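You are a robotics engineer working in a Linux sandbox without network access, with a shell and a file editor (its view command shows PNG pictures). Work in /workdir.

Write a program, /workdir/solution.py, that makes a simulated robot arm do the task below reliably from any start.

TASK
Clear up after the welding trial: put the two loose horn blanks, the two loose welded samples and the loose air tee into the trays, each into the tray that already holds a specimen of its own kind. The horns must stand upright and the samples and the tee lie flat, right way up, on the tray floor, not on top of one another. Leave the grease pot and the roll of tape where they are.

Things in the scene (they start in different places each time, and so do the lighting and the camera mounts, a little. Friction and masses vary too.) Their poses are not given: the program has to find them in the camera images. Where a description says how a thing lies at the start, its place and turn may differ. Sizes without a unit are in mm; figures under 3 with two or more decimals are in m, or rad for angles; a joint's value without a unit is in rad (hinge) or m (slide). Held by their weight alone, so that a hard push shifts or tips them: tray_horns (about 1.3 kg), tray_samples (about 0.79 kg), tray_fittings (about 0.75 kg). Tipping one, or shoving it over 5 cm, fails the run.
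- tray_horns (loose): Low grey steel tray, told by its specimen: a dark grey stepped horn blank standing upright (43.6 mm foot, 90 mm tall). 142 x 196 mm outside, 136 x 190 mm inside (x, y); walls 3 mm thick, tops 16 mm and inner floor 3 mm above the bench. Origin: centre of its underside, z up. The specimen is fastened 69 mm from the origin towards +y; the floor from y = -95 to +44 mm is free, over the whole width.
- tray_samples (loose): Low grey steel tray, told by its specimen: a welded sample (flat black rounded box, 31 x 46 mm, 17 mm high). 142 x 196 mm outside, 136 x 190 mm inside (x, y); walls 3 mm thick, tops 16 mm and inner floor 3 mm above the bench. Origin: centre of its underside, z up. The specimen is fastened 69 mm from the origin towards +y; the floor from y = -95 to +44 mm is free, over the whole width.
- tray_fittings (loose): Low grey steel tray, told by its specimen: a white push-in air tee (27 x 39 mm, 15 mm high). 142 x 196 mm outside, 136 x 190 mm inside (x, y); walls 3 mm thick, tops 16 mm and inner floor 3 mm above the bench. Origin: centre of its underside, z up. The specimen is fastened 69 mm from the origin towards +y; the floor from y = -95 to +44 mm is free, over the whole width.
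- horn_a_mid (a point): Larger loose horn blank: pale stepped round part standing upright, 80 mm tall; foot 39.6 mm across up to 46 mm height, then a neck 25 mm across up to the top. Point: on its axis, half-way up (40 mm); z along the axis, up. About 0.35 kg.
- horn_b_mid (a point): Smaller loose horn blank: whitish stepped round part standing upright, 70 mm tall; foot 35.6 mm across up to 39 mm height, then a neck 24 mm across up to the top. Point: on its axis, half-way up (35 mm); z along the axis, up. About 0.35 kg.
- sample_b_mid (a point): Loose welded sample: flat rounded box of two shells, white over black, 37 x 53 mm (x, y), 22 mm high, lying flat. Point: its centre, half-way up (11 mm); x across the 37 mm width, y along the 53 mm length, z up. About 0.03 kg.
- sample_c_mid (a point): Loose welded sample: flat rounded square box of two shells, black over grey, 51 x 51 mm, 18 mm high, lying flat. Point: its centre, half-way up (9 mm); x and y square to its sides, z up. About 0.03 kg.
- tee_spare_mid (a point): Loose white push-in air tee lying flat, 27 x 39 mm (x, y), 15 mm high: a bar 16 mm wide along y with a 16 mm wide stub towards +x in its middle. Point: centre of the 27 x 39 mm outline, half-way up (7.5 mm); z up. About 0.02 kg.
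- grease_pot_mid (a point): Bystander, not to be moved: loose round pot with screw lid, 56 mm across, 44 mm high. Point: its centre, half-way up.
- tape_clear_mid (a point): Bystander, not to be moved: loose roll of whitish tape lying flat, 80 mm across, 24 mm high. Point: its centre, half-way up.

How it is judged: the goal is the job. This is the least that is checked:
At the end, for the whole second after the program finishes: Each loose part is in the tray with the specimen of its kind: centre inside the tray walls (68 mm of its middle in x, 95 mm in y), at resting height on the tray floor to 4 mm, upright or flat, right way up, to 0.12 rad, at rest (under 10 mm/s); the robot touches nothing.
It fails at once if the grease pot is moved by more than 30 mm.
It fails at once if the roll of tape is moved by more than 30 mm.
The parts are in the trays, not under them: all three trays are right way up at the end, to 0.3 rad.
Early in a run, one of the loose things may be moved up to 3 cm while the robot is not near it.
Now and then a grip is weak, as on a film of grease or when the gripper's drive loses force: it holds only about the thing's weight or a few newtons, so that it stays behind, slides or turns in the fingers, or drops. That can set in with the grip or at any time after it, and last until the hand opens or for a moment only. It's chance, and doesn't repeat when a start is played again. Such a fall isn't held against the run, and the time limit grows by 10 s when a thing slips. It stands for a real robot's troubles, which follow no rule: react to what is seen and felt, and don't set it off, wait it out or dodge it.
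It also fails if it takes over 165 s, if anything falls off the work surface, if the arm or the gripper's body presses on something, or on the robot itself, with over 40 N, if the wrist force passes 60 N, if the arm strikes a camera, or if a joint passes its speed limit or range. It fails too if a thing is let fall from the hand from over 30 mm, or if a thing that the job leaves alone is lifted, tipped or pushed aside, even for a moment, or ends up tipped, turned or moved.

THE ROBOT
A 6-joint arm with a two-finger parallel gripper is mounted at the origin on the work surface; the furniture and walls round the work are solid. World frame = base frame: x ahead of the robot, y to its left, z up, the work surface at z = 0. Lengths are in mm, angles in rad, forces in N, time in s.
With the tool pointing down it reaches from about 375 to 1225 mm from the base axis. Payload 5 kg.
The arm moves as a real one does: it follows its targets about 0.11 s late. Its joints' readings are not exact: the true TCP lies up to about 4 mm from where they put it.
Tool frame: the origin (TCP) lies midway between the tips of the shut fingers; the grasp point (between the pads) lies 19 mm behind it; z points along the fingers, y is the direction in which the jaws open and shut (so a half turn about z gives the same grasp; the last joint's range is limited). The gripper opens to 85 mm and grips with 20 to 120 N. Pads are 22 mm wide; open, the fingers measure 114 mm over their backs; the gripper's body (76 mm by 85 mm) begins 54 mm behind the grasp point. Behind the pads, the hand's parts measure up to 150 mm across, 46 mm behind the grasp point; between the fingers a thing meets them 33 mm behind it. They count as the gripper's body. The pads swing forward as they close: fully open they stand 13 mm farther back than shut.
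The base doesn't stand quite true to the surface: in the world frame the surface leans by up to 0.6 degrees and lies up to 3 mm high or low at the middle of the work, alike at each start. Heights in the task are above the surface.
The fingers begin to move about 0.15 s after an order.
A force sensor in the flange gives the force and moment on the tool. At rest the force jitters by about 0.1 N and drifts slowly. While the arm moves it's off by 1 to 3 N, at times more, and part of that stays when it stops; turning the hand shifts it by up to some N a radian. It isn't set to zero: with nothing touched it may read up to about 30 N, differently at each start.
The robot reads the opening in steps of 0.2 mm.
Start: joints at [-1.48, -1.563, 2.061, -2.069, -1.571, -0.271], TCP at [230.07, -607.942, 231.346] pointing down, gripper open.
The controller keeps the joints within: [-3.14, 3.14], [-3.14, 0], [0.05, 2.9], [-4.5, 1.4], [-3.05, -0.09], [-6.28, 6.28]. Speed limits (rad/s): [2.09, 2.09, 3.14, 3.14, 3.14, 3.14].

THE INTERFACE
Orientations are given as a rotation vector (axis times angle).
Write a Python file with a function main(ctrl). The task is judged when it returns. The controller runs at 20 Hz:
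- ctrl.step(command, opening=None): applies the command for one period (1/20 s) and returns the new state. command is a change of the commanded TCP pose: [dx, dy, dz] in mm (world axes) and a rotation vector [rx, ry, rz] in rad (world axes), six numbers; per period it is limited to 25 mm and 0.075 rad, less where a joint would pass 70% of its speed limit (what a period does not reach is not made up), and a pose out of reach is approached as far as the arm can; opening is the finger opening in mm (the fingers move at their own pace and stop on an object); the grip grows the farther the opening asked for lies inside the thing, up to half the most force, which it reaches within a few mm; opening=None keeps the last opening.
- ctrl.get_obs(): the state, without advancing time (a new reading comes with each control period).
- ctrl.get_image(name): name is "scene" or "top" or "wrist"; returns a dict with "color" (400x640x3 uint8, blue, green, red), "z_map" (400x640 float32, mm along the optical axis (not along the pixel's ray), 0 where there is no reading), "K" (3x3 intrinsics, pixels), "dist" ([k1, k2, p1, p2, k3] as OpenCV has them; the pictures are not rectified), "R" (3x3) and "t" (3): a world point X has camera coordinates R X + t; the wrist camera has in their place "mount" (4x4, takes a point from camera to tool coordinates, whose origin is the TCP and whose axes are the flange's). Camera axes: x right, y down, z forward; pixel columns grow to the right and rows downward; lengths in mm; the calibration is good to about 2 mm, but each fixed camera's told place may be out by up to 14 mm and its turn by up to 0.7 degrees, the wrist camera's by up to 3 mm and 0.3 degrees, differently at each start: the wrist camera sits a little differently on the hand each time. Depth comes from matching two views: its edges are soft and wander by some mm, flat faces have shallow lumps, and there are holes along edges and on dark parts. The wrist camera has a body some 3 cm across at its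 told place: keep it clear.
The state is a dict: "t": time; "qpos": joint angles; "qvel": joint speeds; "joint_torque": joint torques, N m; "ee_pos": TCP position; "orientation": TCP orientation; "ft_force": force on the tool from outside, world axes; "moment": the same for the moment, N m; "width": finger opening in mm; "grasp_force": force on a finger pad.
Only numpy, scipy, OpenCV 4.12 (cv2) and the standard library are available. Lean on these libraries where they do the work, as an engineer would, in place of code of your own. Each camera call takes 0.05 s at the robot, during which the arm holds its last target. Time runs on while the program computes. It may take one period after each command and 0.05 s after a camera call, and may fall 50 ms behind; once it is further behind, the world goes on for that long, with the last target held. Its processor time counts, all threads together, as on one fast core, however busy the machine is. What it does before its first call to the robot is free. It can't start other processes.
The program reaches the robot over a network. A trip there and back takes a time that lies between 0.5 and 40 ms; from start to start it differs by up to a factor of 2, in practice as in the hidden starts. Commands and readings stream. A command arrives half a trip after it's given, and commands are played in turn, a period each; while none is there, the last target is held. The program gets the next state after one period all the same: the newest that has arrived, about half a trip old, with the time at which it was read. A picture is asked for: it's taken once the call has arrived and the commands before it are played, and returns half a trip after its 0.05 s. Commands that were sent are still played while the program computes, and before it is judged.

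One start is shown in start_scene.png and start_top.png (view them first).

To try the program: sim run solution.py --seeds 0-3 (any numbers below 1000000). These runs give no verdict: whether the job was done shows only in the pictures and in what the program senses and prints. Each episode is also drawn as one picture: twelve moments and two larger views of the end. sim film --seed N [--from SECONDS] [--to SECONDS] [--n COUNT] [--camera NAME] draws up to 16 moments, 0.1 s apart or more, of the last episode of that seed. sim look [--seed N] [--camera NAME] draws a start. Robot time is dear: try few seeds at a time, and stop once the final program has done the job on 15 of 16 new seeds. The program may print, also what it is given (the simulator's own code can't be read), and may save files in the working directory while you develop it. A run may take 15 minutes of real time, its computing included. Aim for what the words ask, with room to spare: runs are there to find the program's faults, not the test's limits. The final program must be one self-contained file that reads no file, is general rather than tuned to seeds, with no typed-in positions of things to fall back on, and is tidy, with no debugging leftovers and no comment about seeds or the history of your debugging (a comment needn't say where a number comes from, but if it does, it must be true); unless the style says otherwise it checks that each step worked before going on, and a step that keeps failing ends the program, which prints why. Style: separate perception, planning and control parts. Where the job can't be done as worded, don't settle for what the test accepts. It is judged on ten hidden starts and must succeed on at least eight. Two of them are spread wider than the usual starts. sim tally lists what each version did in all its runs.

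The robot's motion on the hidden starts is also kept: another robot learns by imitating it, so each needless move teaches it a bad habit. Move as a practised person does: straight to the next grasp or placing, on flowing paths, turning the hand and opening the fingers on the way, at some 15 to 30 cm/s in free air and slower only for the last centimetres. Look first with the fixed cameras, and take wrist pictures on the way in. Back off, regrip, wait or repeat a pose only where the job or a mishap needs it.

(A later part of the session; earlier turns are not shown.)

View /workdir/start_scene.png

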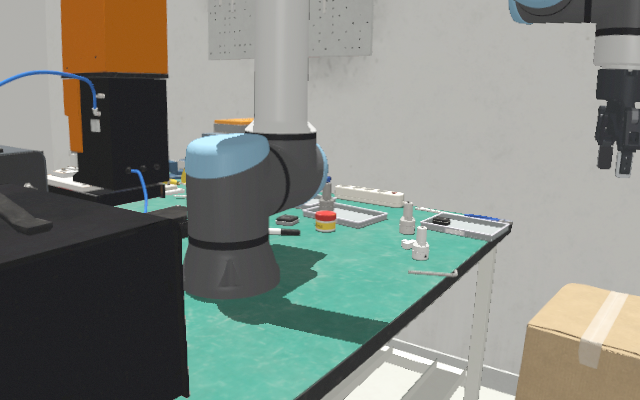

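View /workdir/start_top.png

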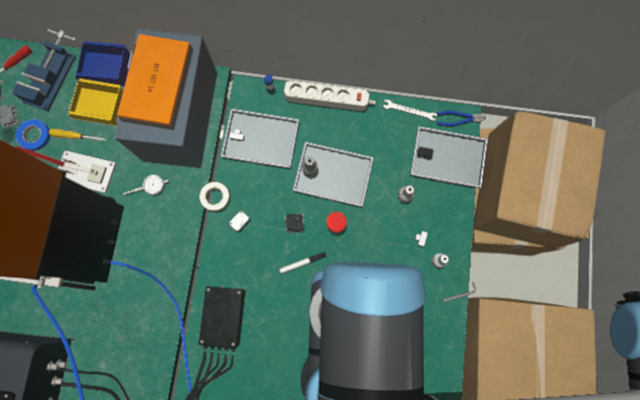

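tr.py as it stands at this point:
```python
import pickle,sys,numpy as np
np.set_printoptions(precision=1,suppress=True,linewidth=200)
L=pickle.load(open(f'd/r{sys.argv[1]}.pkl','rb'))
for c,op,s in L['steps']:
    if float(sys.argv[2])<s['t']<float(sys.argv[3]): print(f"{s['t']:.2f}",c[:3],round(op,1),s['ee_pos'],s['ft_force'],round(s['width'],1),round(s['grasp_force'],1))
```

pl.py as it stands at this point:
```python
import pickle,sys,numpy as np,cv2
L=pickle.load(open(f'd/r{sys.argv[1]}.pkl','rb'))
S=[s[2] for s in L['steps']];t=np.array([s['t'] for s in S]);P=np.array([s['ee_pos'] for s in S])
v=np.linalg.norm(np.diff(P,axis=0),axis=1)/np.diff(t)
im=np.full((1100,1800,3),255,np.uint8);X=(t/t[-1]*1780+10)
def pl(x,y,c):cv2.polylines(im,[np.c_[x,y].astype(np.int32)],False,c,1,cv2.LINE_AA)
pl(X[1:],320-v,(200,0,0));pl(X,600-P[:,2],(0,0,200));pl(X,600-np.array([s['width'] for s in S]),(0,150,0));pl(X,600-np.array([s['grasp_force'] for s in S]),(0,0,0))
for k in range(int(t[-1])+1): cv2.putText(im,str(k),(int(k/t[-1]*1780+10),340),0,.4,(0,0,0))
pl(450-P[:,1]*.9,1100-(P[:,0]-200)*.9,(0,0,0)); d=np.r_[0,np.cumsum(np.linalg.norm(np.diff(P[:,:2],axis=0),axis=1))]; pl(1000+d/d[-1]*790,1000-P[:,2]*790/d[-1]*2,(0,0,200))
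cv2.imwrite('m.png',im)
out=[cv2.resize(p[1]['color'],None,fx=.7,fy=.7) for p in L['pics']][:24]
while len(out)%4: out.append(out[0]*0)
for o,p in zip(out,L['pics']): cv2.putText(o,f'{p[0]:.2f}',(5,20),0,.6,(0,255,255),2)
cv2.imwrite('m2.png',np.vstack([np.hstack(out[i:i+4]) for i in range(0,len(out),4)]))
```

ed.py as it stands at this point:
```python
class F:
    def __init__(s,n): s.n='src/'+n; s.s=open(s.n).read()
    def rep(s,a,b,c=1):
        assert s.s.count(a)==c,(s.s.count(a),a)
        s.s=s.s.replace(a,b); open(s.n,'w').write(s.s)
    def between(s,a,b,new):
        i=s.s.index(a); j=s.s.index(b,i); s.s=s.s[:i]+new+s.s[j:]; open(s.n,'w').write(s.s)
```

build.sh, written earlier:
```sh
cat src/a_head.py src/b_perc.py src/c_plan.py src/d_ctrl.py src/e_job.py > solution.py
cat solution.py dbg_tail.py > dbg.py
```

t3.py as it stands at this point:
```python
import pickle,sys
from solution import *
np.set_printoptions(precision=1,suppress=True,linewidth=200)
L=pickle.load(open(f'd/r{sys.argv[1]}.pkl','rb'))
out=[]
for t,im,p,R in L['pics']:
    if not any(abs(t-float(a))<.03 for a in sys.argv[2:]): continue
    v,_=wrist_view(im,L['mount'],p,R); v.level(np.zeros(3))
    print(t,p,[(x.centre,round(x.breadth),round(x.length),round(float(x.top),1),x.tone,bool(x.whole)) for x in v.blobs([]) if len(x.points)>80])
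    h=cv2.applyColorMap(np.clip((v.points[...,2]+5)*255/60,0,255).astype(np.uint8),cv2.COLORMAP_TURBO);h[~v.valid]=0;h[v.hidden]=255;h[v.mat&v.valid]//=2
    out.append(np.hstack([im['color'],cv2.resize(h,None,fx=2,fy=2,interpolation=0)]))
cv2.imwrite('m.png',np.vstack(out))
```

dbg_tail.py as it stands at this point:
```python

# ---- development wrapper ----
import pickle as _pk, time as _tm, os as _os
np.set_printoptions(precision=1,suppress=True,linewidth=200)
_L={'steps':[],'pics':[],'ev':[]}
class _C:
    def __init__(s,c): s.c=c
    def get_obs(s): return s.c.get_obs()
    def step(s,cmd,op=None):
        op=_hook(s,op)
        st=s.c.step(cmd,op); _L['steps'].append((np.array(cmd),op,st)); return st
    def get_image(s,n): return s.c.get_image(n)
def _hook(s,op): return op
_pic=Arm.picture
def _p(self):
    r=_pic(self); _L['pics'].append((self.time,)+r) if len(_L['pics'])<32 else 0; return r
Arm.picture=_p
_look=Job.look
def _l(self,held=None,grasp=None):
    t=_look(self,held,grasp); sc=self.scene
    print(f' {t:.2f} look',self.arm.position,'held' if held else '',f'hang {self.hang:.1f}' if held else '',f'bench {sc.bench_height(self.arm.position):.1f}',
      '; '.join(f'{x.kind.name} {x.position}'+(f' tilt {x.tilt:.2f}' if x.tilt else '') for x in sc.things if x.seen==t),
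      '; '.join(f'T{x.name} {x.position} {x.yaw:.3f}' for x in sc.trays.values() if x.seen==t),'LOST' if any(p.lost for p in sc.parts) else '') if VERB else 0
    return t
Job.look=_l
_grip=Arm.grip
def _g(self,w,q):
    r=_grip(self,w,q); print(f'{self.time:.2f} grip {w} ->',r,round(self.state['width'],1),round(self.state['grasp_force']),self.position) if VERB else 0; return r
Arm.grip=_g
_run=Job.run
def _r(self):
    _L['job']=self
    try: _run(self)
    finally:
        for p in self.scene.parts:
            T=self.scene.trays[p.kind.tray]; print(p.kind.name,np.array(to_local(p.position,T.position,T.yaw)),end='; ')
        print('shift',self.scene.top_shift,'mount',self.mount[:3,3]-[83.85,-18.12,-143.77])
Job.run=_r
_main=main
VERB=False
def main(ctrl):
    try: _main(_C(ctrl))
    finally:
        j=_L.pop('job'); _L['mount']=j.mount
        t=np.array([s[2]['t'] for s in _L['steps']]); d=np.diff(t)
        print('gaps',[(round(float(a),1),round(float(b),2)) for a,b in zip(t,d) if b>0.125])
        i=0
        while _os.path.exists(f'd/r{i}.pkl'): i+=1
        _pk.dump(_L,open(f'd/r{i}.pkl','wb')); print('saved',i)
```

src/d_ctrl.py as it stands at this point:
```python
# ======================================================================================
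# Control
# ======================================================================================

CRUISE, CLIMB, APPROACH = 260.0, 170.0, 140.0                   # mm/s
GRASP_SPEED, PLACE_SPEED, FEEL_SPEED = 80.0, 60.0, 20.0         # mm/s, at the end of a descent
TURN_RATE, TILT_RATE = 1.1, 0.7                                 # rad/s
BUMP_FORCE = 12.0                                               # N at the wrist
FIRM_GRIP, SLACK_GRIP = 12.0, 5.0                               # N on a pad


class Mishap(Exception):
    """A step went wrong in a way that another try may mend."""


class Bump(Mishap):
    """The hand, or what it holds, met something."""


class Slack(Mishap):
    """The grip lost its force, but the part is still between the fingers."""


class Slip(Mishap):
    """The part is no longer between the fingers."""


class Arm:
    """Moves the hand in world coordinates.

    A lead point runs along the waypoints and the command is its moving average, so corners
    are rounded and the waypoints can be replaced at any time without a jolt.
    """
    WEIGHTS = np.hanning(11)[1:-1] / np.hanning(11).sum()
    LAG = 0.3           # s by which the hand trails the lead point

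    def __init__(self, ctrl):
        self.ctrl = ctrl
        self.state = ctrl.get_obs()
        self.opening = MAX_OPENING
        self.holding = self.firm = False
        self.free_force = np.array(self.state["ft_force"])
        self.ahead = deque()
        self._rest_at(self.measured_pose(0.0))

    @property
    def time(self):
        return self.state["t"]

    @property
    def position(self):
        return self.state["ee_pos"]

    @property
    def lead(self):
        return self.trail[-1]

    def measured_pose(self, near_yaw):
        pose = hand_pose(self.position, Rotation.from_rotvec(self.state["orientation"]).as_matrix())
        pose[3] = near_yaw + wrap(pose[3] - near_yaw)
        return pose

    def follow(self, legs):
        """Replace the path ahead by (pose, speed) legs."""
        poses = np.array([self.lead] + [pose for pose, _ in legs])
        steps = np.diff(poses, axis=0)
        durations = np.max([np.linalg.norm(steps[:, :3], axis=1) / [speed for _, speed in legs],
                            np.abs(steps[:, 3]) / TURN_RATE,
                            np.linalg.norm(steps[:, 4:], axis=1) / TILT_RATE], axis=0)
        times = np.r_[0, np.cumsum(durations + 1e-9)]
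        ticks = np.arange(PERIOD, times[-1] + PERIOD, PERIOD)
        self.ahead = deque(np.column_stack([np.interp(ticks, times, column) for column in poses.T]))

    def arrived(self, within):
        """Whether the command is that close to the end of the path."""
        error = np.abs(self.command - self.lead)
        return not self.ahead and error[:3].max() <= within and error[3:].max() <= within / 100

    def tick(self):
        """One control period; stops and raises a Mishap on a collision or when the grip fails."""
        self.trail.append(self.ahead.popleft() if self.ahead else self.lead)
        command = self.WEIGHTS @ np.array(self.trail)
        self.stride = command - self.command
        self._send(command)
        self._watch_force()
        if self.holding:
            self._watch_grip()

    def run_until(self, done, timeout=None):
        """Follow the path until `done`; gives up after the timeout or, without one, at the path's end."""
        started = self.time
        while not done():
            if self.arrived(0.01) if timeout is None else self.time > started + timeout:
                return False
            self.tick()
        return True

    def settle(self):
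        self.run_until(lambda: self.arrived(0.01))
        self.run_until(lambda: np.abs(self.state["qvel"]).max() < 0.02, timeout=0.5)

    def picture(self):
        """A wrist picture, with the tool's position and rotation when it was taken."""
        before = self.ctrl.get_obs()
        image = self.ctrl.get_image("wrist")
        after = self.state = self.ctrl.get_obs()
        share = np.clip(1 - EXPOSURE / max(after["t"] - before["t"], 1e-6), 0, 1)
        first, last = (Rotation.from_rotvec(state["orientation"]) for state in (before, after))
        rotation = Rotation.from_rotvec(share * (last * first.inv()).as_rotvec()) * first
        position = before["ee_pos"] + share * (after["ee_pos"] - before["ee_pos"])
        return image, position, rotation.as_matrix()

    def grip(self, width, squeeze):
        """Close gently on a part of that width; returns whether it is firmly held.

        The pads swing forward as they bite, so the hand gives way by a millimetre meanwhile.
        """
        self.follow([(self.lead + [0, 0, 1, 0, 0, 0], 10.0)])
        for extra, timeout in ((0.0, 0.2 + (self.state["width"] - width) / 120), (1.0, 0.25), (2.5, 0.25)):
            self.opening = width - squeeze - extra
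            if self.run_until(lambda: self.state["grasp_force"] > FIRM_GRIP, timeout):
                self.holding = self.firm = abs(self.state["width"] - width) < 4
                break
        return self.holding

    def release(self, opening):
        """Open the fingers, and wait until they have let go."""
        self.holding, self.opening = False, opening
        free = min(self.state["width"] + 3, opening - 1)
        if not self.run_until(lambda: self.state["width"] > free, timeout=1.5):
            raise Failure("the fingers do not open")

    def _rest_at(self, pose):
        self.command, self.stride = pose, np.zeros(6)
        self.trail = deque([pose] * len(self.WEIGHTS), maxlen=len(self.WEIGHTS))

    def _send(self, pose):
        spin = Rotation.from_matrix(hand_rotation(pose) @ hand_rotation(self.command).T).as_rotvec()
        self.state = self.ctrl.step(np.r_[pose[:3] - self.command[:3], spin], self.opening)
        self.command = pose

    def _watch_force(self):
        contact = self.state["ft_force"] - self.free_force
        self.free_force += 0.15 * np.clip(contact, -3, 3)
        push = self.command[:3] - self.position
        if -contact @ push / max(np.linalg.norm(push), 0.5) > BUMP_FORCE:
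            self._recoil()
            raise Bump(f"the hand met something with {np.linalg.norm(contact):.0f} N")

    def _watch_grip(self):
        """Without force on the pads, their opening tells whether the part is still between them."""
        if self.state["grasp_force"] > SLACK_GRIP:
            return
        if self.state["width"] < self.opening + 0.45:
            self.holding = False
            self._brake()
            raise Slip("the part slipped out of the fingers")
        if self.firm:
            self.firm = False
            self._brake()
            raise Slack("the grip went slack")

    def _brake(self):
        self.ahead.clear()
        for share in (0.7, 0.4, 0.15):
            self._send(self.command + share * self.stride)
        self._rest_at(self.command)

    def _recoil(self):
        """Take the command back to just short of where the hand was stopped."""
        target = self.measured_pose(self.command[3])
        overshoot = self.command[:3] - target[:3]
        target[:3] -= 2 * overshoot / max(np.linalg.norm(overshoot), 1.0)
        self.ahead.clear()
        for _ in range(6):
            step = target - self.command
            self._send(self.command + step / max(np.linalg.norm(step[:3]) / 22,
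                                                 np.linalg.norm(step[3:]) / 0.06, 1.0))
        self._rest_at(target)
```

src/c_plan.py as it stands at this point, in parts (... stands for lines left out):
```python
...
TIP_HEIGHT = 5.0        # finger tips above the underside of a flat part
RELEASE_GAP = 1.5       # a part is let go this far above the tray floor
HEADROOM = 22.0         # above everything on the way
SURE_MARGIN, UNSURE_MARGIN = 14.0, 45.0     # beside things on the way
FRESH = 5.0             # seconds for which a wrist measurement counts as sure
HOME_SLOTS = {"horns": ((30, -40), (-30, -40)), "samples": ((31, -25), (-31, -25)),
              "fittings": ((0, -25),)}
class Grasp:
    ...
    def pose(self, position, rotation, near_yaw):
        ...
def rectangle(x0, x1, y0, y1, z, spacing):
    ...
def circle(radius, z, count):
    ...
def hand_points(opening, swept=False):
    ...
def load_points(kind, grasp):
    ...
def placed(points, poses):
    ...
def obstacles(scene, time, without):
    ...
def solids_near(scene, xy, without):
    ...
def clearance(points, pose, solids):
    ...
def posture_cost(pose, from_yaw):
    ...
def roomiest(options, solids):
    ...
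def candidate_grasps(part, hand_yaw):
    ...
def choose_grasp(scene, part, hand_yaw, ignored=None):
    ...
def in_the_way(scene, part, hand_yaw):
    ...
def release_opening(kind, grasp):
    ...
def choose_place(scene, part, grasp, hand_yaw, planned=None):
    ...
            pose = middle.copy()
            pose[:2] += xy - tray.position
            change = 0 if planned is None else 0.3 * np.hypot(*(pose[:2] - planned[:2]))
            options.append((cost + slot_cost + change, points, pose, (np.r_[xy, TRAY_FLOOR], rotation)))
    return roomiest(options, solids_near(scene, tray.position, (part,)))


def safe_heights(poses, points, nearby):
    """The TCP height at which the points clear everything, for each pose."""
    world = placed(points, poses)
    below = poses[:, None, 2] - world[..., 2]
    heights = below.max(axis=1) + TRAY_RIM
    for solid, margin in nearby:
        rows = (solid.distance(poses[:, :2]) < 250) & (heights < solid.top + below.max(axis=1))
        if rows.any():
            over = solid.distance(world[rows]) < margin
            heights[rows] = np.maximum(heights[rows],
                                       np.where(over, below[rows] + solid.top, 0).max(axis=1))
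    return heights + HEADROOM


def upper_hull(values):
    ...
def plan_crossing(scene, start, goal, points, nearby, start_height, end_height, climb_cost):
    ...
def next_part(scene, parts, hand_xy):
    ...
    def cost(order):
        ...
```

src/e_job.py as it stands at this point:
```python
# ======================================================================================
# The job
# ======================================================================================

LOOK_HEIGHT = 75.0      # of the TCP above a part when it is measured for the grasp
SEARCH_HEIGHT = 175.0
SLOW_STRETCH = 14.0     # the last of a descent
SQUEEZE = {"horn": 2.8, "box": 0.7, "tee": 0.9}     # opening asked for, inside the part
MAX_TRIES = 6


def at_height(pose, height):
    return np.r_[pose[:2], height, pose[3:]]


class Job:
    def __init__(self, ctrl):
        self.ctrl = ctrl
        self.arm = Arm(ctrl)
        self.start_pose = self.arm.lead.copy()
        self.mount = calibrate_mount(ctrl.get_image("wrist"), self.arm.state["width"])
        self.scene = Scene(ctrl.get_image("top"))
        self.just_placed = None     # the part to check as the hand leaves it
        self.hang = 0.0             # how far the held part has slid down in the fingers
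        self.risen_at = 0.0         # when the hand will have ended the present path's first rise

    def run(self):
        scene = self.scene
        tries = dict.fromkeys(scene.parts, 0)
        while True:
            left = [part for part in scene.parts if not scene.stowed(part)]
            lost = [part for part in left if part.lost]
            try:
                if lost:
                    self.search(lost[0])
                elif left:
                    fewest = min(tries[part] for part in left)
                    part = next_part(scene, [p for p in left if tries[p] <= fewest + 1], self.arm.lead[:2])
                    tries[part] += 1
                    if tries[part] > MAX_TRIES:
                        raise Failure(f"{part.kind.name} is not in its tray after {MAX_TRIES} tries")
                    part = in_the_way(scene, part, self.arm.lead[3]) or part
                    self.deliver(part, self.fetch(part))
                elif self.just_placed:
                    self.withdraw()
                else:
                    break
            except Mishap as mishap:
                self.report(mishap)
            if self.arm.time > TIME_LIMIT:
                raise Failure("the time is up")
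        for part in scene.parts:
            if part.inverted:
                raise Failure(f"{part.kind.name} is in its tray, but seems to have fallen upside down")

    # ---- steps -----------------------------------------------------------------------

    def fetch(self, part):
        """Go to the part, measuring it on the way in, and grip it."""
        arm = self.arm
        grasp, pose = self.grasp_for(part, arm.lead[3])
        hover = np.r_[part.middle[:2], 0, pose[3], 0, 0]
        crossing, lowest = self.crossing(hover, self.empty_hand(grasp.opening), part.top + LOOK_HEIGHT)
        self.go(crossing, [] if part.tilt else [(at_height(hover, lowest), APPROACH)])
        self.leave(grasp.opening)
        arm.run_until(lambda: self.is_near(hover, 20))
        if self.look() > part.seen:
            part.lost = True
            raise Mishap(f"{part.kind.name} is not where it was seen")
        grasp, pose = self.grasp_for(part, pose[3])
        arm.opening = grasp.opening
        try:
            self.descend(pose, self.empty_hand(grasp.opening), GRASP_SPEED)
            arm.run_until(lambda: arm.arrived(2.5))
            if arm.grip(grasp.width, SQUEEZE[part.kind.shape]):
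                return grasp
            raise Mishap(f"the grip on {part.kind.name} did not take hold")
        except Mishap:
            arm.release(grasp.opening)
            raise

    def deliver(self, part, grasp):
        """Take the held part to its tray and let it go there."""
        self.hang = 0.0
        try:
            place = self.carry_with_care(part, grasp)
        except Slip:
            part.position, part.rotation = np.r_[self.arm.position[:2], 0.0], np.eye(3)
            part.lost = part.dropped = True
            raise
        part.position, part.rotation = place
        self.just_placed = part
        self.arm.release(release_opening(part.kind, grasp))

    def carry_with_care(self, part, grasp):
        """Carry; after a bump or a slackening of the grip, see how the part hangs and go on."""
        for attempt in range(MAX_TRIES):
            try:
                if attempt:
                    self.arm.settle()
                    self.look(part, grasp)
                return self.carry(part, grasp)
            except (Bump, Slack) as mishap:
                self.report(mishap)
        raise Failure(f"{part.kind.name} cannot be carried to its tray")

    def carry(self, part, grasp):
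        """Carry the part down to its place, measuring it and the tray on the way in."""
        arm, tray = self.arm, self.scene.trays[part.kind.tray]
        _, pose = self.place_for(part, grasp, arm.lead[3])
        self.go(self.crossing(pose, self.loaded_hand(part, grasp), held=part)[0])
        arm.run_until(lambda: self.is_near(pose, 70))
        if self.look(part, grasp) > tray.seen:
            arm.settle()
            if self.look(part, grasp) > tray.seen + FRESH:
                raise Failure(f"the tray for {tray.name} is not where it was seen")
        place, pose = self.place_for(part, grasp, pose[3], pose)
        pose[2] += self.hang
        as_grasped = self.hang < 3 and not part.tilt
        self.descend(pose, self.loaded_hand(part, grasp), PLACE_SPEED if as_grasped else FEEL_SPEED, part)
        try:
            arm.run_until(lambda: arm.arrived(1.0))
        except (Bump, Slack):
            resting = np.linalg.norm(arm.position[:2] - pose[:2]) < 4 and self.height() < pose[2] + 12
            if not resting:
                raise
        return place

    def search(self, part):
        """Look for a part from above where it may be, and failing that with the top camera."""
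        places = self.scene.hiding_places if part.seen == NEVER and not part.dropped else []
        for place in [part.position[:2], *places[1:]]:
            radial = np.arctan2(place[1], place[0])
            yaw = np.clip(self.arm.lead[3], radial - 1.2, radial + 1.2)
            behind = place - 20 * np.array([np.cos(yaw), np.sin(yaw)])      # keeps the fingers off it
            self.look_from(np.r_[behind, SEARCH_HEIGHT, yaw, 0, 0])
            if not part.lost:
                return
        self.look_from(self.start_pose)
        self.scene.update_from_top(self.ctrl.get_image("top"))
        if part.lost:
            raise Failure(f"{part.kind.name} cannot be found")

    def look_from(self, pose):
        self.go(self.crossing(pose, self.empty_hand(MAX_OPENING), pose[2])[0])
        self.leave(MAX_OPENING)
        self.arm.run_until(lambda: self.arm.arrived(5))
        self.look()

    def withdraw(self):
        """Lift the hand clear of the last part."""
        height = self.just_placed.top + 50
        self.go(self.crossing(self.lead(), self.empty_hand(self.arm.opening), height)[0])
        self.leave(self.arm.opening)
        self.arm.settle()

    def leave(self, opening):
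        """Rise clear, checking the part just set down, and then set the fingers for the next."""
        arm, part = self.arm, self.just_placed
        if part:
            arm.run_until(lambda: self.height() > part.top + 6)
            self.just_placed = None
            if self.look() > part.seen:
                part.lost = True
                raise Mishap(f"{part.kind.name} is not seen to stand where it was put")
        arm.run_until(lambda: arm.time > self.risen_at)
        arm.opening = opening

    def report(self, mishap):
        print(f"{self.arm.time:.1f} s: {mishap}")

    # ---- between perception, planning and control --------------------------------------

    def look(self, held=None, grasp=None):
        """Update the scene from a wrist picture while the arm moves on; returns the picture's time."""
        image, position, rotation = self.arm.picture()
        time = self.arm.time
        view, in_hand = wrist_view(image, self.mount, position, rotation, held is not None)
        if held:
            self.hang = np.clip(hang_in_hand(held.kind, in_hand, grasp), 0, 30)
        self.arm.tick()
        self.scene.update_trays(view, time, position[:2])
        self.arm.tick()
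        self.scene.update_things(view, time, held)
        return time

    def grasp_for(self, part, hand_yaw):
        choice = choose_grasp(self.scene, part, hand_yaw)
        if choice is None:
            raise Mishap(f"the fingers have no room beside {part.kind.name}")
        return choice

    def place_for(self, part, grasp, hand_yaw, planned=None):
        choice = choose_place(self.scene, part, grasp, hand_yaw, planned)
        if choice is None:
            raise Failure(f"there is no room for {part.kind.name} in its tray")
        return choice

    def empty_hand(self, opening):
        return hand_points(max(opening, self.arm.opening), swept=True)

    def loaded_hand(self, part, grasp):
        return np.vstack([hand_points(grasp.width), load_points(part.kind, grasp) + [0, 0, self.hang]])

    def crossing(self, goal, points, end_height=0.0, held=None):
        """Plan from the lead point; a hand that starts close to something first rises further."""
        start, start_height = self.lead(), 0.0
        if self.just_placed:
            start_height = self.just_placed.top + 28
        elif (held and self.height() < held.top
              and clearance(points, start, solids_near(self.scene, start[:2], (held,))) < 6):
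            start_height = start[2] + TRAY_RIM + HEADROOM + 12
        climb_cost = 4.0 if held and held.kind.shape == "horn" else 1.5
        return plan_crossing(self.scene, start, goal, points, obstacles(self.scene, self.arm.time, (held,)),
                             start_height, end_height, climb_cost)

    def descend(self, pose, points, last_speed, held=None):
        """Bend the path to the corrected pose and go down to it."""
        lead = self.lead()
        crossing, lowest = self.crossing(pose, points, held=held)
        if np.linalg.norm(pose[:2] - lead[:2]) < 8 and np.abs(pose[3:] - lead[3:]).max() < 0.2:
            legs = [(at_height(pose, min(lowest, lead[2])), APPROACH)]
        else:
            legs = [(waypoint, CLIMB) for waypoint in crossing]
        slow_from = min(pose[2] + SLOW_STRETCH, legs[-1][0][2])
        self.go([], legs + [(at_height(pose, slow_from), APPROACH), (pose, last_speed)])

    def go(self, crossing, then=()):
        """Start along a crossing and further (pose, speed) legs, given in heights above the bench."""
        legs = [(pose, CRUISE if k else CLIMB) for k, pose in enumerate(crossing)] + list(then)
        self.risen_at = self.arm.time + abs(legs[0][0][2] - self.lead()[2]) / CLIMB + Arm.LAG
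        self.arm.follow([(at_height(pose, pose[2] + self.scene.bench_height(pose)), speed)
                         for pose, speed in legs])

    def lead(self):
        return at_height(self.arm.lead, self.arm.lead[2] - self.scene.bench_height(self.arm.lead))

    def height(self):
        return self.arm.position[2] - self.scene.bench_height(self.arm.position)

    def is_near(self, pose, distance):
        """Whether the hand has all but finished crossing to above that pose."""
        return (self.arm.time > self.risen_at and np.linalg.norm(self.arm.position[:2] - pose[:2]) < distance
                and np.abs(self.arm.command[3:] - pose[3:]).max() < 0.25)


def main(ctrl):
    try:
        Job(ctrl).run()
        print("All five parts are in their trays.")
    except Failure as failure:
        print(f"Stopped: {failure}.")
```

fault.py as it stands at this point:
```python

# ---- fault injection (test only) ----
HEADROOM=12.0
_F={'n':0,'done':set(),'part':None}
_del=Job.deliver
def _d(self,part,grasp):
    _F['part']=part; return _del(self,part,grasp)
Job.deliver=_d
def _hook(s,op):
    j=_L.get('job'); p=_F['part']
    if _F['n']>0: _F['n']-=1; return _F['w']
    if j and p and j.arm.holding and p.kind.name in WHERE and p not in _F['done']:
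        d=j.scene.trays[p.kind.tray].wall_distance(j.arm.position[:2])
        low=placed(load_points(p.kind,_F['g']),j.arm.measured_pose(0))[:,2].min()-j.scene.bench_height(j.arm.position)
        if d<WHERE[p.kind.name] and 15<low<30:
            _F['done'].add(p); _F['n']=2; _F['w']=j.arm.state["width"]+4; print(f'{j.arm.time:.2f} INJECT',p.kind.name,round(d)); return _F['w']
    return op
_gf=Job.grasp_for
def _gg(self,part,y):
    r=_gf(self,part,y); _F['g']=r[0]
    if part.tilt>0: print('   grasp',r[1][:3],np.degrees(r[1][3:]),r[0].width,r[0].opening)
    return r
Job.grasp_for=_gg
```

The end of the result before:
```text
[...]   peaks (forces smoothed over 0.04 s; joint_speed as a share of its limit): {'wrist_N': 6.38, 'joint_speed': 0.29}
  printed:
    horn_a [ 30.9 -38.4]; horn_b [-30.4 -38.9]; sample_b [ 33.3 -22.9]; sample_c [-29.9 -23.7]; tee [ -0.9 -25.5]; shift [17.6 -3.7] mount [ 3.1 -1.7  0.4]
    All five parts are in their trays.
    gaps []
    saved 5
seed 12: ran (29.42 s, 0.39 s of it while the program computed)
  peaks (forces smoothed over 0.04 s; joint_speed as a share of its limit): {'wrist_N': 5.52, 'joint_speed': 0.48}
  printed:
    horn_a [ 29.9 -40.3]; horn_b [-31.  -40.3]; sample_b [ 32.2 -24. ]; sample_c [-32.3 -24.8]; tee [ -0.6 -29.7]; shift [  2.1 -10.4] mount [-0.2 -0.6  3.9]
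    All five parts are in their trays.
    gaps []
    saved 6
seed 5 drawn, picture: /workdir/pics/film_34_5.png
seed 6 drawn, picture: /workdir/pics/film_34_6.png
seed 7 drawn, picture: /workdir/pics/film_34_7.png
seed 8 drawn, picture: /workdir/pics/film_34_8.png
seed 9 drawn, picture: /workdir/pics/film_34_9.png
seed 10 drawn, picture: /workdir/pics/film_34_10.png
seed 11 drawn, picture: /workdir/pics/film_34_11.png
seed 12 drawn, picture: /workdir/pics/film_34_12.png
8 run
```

```bash
cd /workdir; python3 tr.py 3 3.3 4.4; echo; python3 tr.py 7 20.3 21.0; sed -i 's/p,R); v.level/p,R,False); v.level/' t3.py; python3 pl.py 7; python3 -c "
import pickle;print([round(p[0],2) for p in pickle.load(open('d/r7.pkl','rb'))['pics']])"; python3 t3.py 7 7.55 7.6 7.5
```

View /workdir/m2.png

```text
3.33 [0.  0.  0.1] 22.2 [ 405.2 -242.1   53.2] [  3.6 -11.5   1.4] 46.4 0.0
3.38 [0.  0.  0.2] 22.2 [ 405.2 -242.1   52.9] [  3.7 -11.8   1.7] 39.1 0.0
3.42 [0.  0.  0.2] 22.2 [ 405.2 -242.1   52.9] [  3.5 -11.6   1.8] 31.5 0.0
3.48 [0.  0.  0.2] 22.2 [ 405.2 -242.2   53. ] [  4.  -12.1   3.5] 24.0 6.7
3.52 [0.  0.  0.1] 22.2 [ 405.3 -242.2   53.2] [  3.6 -11.8  -0.3] 22.9 33.3
3.58 [0.  0.  0.2] 22.2 [ 405.2 -242.1   53.3] [  3.  -11.4  -1.2] 22.9 33.6
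3.62 [0.  0.  0.8] 22.2 [ 405.1 -242.    53.4] [  3.4 -11.6  -1.3] 22.9 33.6
3.67 [0.  0.  1.9] 22.2 [ 405.2 -242.1   53.8] [  2.8 -12.2  -0. ] 22.9 29.3
3.73 [0.  0.  3.4] 22.2 [ 405.1 -242.1   54.7] [  2.7 -12.3  -0.9] 22.9 28.0
3.77 [0.  0.  5.1] 22.2 [ 405.1 -242.    56.5] [  3.5 -12.1  -1.4] 22.6 25.5
3.83 [0.  0.  6.6] 22.2 [ 405.1 -242.    59.7] [  3.4 -11.3  -0.7] 22.6 21.0
3.88 [0.  0.  7.8] 22.2 [ 405.1 -242.    64.4] [  3.3 -11.4   0. ] 22.4 13.5
3.92 [0.  0.  8.3] 22.2 [ 405.1 -242.    70.5] [  2.3 -13.1   0.7] 22.4 4.4
3.98 [0.  0.  5.8] 22.2 [ 405.2 -242.1   77.7] [  4.3 -12.1   0.7] 22.2 0.2
4.03 [0.  0.  3.3] 22.2 [ 405.3 -242.2   84.9] [  3.6 -11.2   1. ] 22.2 0.0
4.08 [0.  0.  1.3] 22.2 [ 405.4 -242.4   90.9] [  3.4 -11.2   1.9] 22.2 0.0
4.12 [-0.   0.   0.2] 22.2 [ 405.5 -242.4   94.8] [  2.9 -13.1   1.8] 22.2 0.0
4.17 [-0.   0.1  0.9] 22.2 [ 405.5 -242.4   96.9] [  3.1 -12.4   1.7] 22.2 0.0
4.22 [-0.1  0.4  2.3] 22.2 [ 405.4 -242.3   98. ] [  3.4 -12.2   0.6] 22.2 0.0
4.28 [-0.3  0.8  4.5] 22.2 [ 405.2 -242.    99.3] [  3.8 -12.2  -0.1] 22.2 0.0
4.33 [-0.5  1.4  6.9] 22.2 [ 405.  -241.4  101.7] [  3.  -11.6   0. ] 22.2 0.0
4.38 [-0.8  2.   9.2] 22.2 [ 404.6 -240.6  105.9] [  4.2 -12.   -0.1] 22.2 0.0

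20.33 [0.  0.  0.1] 22.2 [428.  221.1  51.1] [ -7.1  -2.  -11.3] 22.9 32.2
20.38 [0.  0.  0.2] 22.2 [427.8 221.1  51.2] [ -7.6  -1.8 -12.2] 22.9 32.4
20.43 [0.  0.  0.8] 22.2 [427.7 221.1  51.2] [ -7.8  -1.9 -12.5] 22.9 32.4
20.48 [0.  0.  1.9] 22.2 [427.7 221.1  51.5] [ -7.8  -3.1 -12.3] 22.9 32.1
20.53 [0.  0.  3.4] 22.2 [427.7 221.1  52.5] [ -7.7  -2.7 -11.6] 22.9 26.6
20.58 [ 0.2 -0.   5. ] 22.2 [427.7 221.1  54.3] [ -7.7  -1.9 -11.9] 22.6 19.6
20.63 [ 0.8 -0.1  6.1] 22.2 [427.6 221.1  57.5] [ -6.6  -1.5 -12.6] 22.4 15.0
20.68 [ 2.2 -0.2  6.3] 22.2 [427.9 221.   61.9] [ -7.7  -1.6 -11.4] 22.4 11.2
20.73 [ 4.4 -0.3  5.5] 22.2 [429.  221.   67.4] [ -8.6  -1.8 -11. ] 22.4 5.4
20.78 [ 6.9 -0.5  4.1] 22.2 [431.4 220.9  73.2] [-9.  -1.6 -9.9] 22.2 0.2
20.83 [ 4.8 -0.4  2.9] 22.2 [435.7 220.6  78.6] [-8.  -1.4 -9.5] 22.2 0.0
20.88 [ 2.7 -0.2  1.6] 22.2 [440.9 220.2  83. ] [-7.5 -1.8 -8.9] 22.2 0.0
20.93 [ 1.  -0.1  0.6] 22.2 [445.5 219.9  86.2] [-6.6 -2.5 -8.9] 22.2 0.0
20.98 [-0.  -0.   0.2] 22.2 [448.6 219.6  88.3] [-6.8 -2.6 -9.7] 22.2 0.0
[2.42, 5.28, 6.74, 7.55, 8.31, 9.38, 11.78, 13.29, 13.95, 16.47, 17.98, 19.08, 21.65, 22.16, 24.42, 25.98, 27.34, 31.5, 32.91]
7.55 [553.7 -17.1 135.5] [(array([ 412.2, -110.6]), 41, 46, 19.0, 'dark', False), (array([434.3, 212. ]), 21, 35, 75.4, 'pale', False), (array([462.7,  64.7]), 23, 48, 44.9, 'red', False), (array([530.2,   2.8]), 25, 32, 70.2, 'pale', False), (array([613.3, 165.4]), 38, 100, 18.0, 'pale', False), (array([ 576.2, -197.3]), 5, 37, 18.0, 'pale', True), (array([577.4,  67.3]), 6, 64, 18.0, 'pale', True), (array([ 631.6, -169.8]), 60, 111, 18.5, 'pale', False), (array([582.2,  10.1]), 6, 34, 18.1, 'pale', True), (array([628.3, -88.6]), 37, 99, 18.2, 'pale', False), (array([628. ,  78.9]), 56, 79, 20.0, 'dark', False), (array([664.8, -16.5]), 14, 35, 25.7, 'pale', False)]
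```

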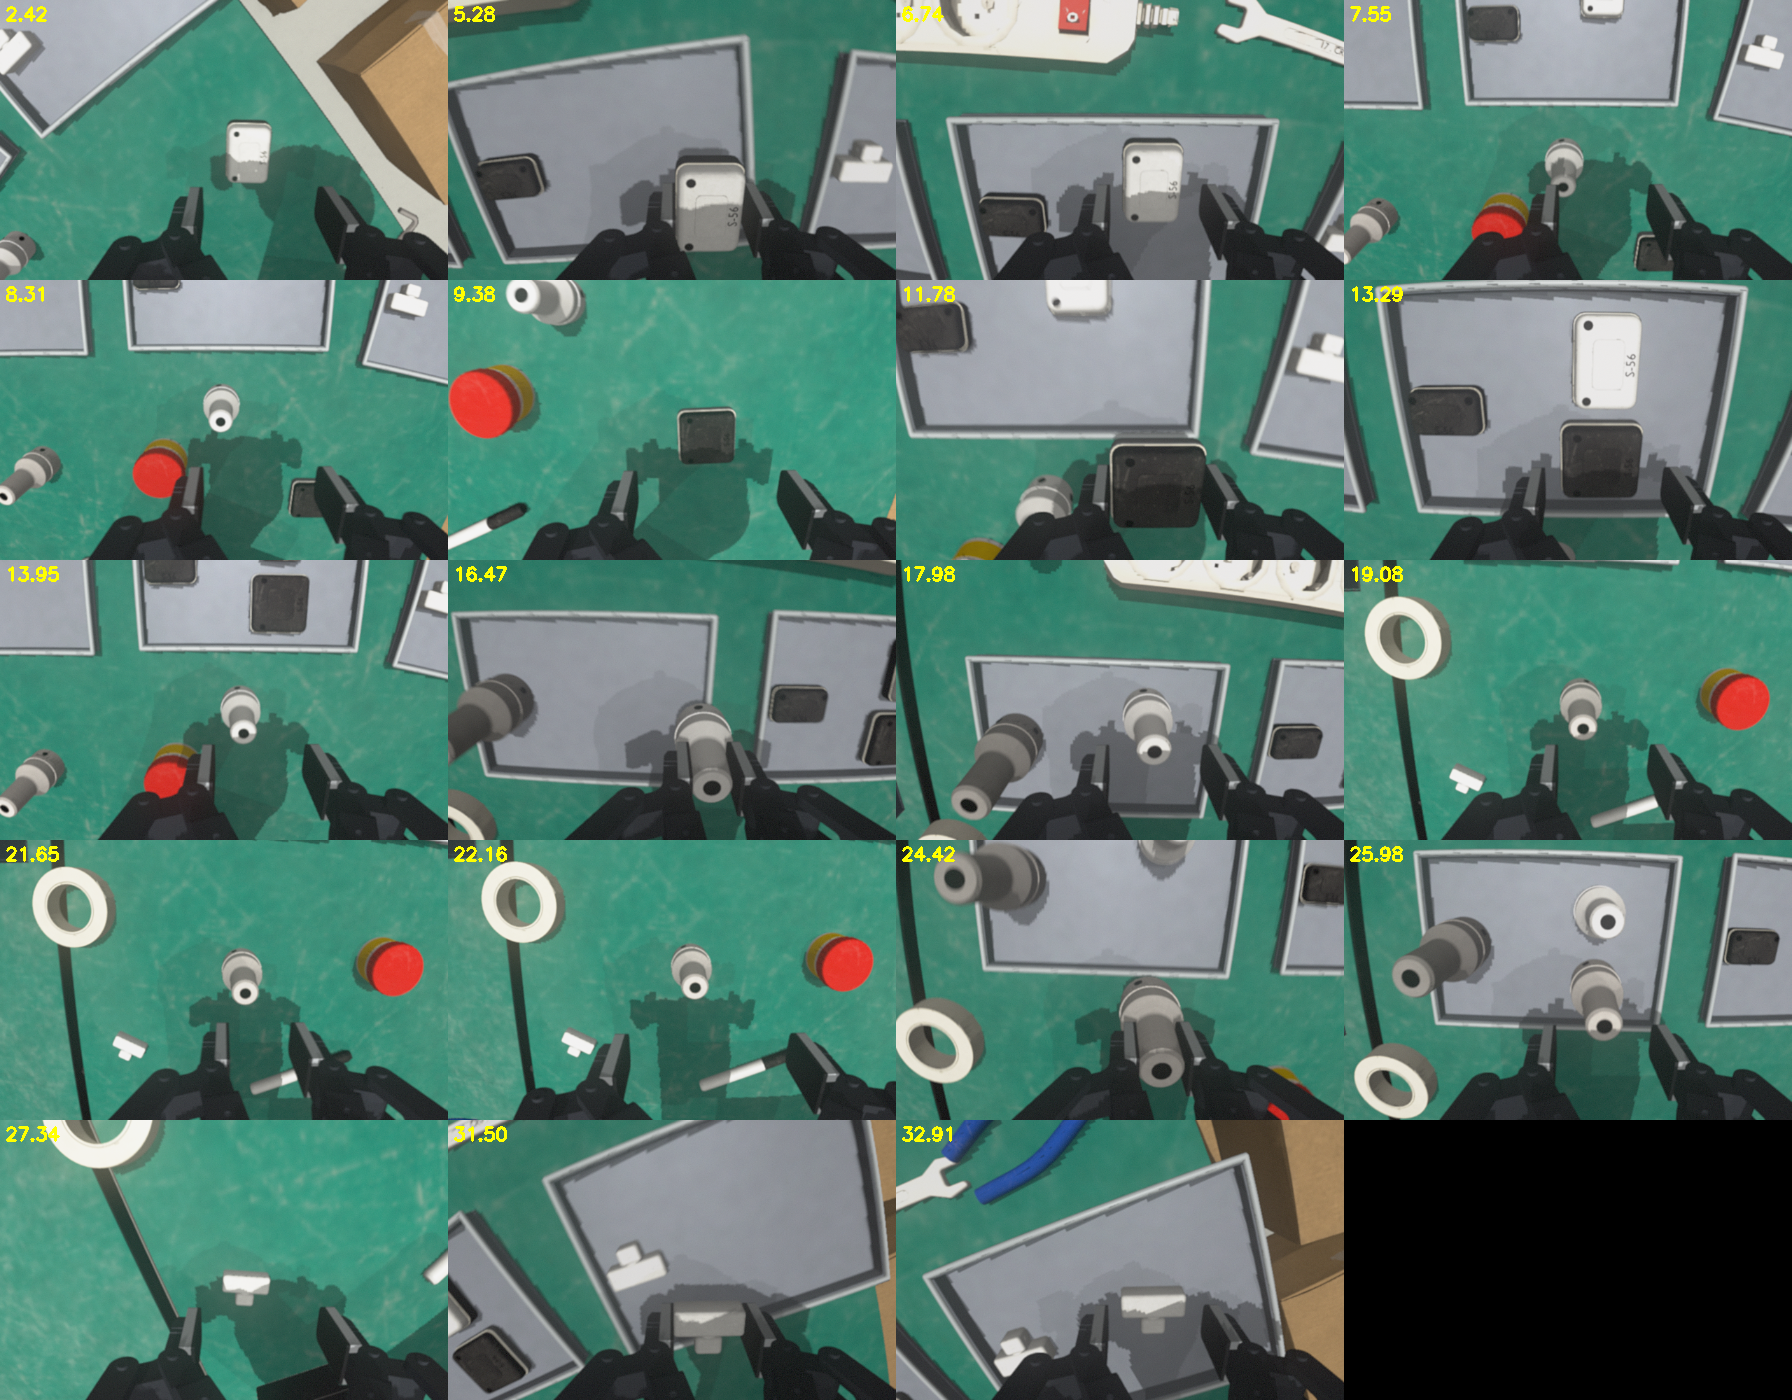

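```bash
cd /workdir; python3 - <<'E'
import pickle,numpy as np
for i in range(8):
    L=pickle.load(open(f'd/r{i}.pkl','rb'));out=[];cur=[]
    for c,op,s in L['steps']:
        if s['grasp_force']>12 and not cur: o=op
        if (cur or s['grasp_force']>12) and op==o and s['width']<op+3: cur.append(s['grasp_force'])
        elif cur:
            if len(cur)>5: a=np.array(cur);out.append(f"{a.max():.0f}/{(a/np.maximum.accumulate(a)).min():.2f}")
            cur=[]
    print(i,out)
E
python3 - <<'E'
from ed import F
f=F('d_ctrl.py')
f.between("    def _watch_grip","    def _brake",'''    def _watch_grip(self):
        """The pad force fades as a part slides; the pads reach their order once it is gone."""
        force = self.state["grasp_force"]
        if force < NO_GRIP and self.state["width"] < self.opening + 0.45:
            self._brake()
            raise Slip("the part slipped out of the fingers")
        if force < SLACK_SHARE * self.best_grip:
            self.best_grip = 0.0
            self._brake()
            raise Slack("the grip went slack")
        if force > FIRM_GRIP:
            self.best_grip = max(self.best_grip, force)

''')
f.rep("FIRM_GRIP, SLACK_GRIP = 12.0, 5.0                               # N on a pad","FIRM_GRIP, NO_GRIP = 12.0, 2.0                                  # N on a pad\nSLACK_SHARE = 0.55                                              # of the best force so far")
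f.rep("        self.holding = self.firm = False\n","        self.holding, self.best_grip = False, 0.0\n")
f.rep('''                self.holding = self.firm = abs(self.state["width"] - width) < 4
''','''                self.holding, self.best_grip = abs(self.state["width"] - width) < 4, FIRM_GRIP
''')
f=F('c_plan.py')
f.rep('''def safe_heights''','''def place_below(scene, part, grasp, hand):
    """Like choose_place, for the spot under the hand; None unless the part can stand there."""
    rotation = hand_rotation(hand) @ grasp.rotation.T
    position = hand[:3] - rotation @ grasp.position
    position[2] = scene.floor_at(position[:2])
    pose = grasp.pose(position + [0, 0, RELEASE_GAP], rotation, hand[3])
    points = np.vstack([hand_points(release_opening(part.kind, grasp)), load_points(part.kind, grasp)])
    if rotation[2, 2] < 0.995 or clearance(points, pose, solids_near(scene, position[:2], (part,))) < 6:
        return None
    return (position, turn("z", np.arctan2(rotation[1, 0], rotation[0, 0]))), pose


def safe_heights''')
f=F('e_job.py')
f.rep('''self.empty_hand(grasp.opening), part.top + LOOK_HEIGHT)''','''self.empty_hand(MAX_OPENING), part.top + LOOK_HEIGHT)''')
f.rep("self.leave(grasp.opening)","self.leave(MAX_OPENING)")
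f.rep('''            part.position, part.rotation = np.r_[self.arm.position[:2], 0.0], np.eye(3)
            part.lost = part.dropped = True
''','''            part.position, part.rotation = np.r_[self.arm.position[:2], 0.0], np.eye(3)
            part.lost = part.dropped = True
            self.arm.release(grasp.opening)
''')
f.rep('''"""Take the held part to its tray and let it go there."""''','''"""Take the held part to its tray, or as far as the grip lasts, and let it go."""''')
f.between("    def carry_with_care","    def carry(",'''    def carry_with_care(self, part, grasp):
        """Carry.  After a bump or a slack grip, see how the part hangs; then set it down for a
        fresh grasp if the spot below is free, and otherwise go on."""
        for attempt in range(MAX_TRIES):
            try:
                if attempt:
                    self.arm.settle()
                    self.look(part, grasp)
                    below = place_below(self.scene, part, grasp, self.lead())
                    if below:
                        return self.lower(part, grasp, *below)
                return self.carry(part, grasp)
            except (Bump, Slack) as mishap:
                self.report(mishap)
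        raise Failure(f"{part.kind.name} cannot be carried to its tray")

''')
f.rep('''        place, pose = self.place_for(part, grasp, pose[3], pose)
        pose[2] += self.hang
''','''        return self.lower(part, grasp, *self.place_for(part, grasp, pose[3], pose))

    def lower(self, part, grasp, place, pose):
        """Lower the held part to just above its place, or until it is felt to rest there."""
        arm = self.arm
        pose = at_height(pose, pose[2] + self.hang)
''')
f.rep('''            legs = [(at_height(pose, min(lowest, lead[2])), APPROACH)]''','''            legs = [(at_height(pose, max(min(lowest, lead[2]), pose[2])), APPROACH)]''')
E
sh build.sh
cat > fault.py <<'E'

# ---- fault injection (test only): relax the fingers to nearly no force
_F={'n':0,'done':set(),'part':None}
_del=Job.deliver
def _d(self,part,grasp):
    _F['part']=part; _F['t']=self.arm.time; _F['g']=grasp; return _del(self,part,grasp)
Job.deliver=_d
def _hook(s,op):
    j=_L.get('job'); p=_F['part']
    if _F['n']>0 and j.arm.holding: _F['n']-=1; return _F['w']
    _F['n']=0
    if j and p and j.arm.holding and p.kind.name in WHEN and p not in _F['done']:
        t,n,loose=WHEN[p.kind.name]
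        if j.arm.time>_F['t']+t:
            _F['done'].add(p); _F['n']=n; _F['w']=_F['g'].width+loose; print(f'{j.arm.time:.2f} INJECT',p.kind.name); return _F['w']
    return op
_si=Scene.__init__
def _s(self,im):
    _si(self,im)
    p=min(self.parts,key=lambda p:np.hypot(*(p.position[:2]-self.hiding_places[0])))
    print('hiding',p.kind.name,p.position,self.hiding_places); self.clutter.append(p.solids()[0]); p.lost=True; p.position=np.r_[self.hiding_places[0],0.]
Scene.__init__=_s
VERB=True
E
cat dbg.py fault.py > flt.py; echo "WHEN={'horn_a':(.05,99,-.9),'horn_b':(.7,99,-1.3),'sample_b':(.7,99,0.1),'sample_c':(.8,3,0.2),'tee':(0.1,99,0.5)}" >> flt.py; rm d/r*; sim run flt.py --seeds 1
```

```text
0 ['21/1.00', '21/0.00', '23/1.00', '23/0.00', '16/1.00', '16/0.00', '26/1.00', '26/0.00', '19/1.00']
1 ['22/1.00', '22/0.00', '19/1.00', '19/0.00', '17/1.00', '17/0.00', '17/1.00', '17/0.00', '33/1.00']
2 ['23/1.00', '23/0.00', '16/1.00', '16/0.00', '31/1.00', '31/0.00', '24/1.00', '24/0.00', '22/1.00']
3 ['34/0.00', '27/1.00', '27/0.00', '19/1.00', '19/0.00', '20/1.00', '20/0.00', '22/1.00', '22/0.00', '22/1.00']
4 ['18/1.00', '18/0.00', '20/1.00', '20/0.00', '18/1.00', '18/0.00', '19/1.00', '19/0.00', '21/1.00']
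5 ['21/1.00', '21/0.00', '27/1.00', '27/0.00', '19/1.00', '19/0.00', '15/1.00', '15/0.00', '22/1.00']
6 ['33/1.00', '33/0.00', '23/1.00', '23/0.00', '24/1.00', '24/0.00', '23/1.00', '23/0.00', '19/1.00']
7 ['20/1.00', '20/0.00', '20/1.00', '20/0.00', '18/1.00', '18/0.00', '32/0.00', '23/1.00', '23/0.00', '18/1.00']
seed 1: ran (13.4 s, 0.15 s of it while the program computed)
  peaks (forces smoothed over 0.04 s; joint_speed as a share of its limit): {'wrist_N': 4.65, 'joint_speed': 0.29}
  printed:
    hiding horn_b [ 315.8 -274.7    0. ] [array([ 324.7, -274.2])]
     2.02 look [ 317.1 -257.8  175.4]   bench 4.4 horn_b [ 328.1 -295.5    0. ]; sample_b [490.9 -19.4   0. ]; sample_c [ 427.1 -223.6    0. ]  
     2.63 look [ 327.3 -292.5  139.8]   bench 4.6 horn_b [ 328.1 -295.8    0. ]; sample_c [ 427.4 -223.4    0. ]  
    3.83 grip 24 -> True 21.5 14 [ 328.  -295.8   48.2]
    4.58 INJECT horn_b
    4.9 s: the grip went slack
     5.19 look [ 451.  -202.    87.7] held hang 0.0 bench 4.6 sample_c [ 430.  -222.8    0. ]  
     6.41 look [627.8 -67.1  87. ] held hang 0.0 bench 4.9  Tfittings [ 633.  -228.8] 0.005; Thorns [627.3  -4.2] 0.089 
     7.97 look [651.7 -42.9 101. ]   bench 6.1  Thorns [626.3  -4.7] 0.086 LOST
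    8.1 s: horn_b is not seen to stand where it was put
     8.73 look [650.4 -24.3 178. ]   bench 5.0 sample_b [496.2 -17.    0. ] Thorns [626.2  -4.5] 0.086 LOST
     11.94 look [ 232.2 -605.   236.3]   bench 6.3   LOST
    horn_a [-199.6  -56.3]; horn_b [ 31.2 -39.6]; sample_b [ -81.2 -247.4]; sample_c [-129.1 -458.1]; tee [-252.   452.9]; shift [ 10.6 -21.6] mount [1.8 1.2 2.1]
    Stopped: horn_b cannot be found.
    gaps []
    saved 0
seed 1 drawn, picture: /workdir/pics/film_35_1.png
1 run
```

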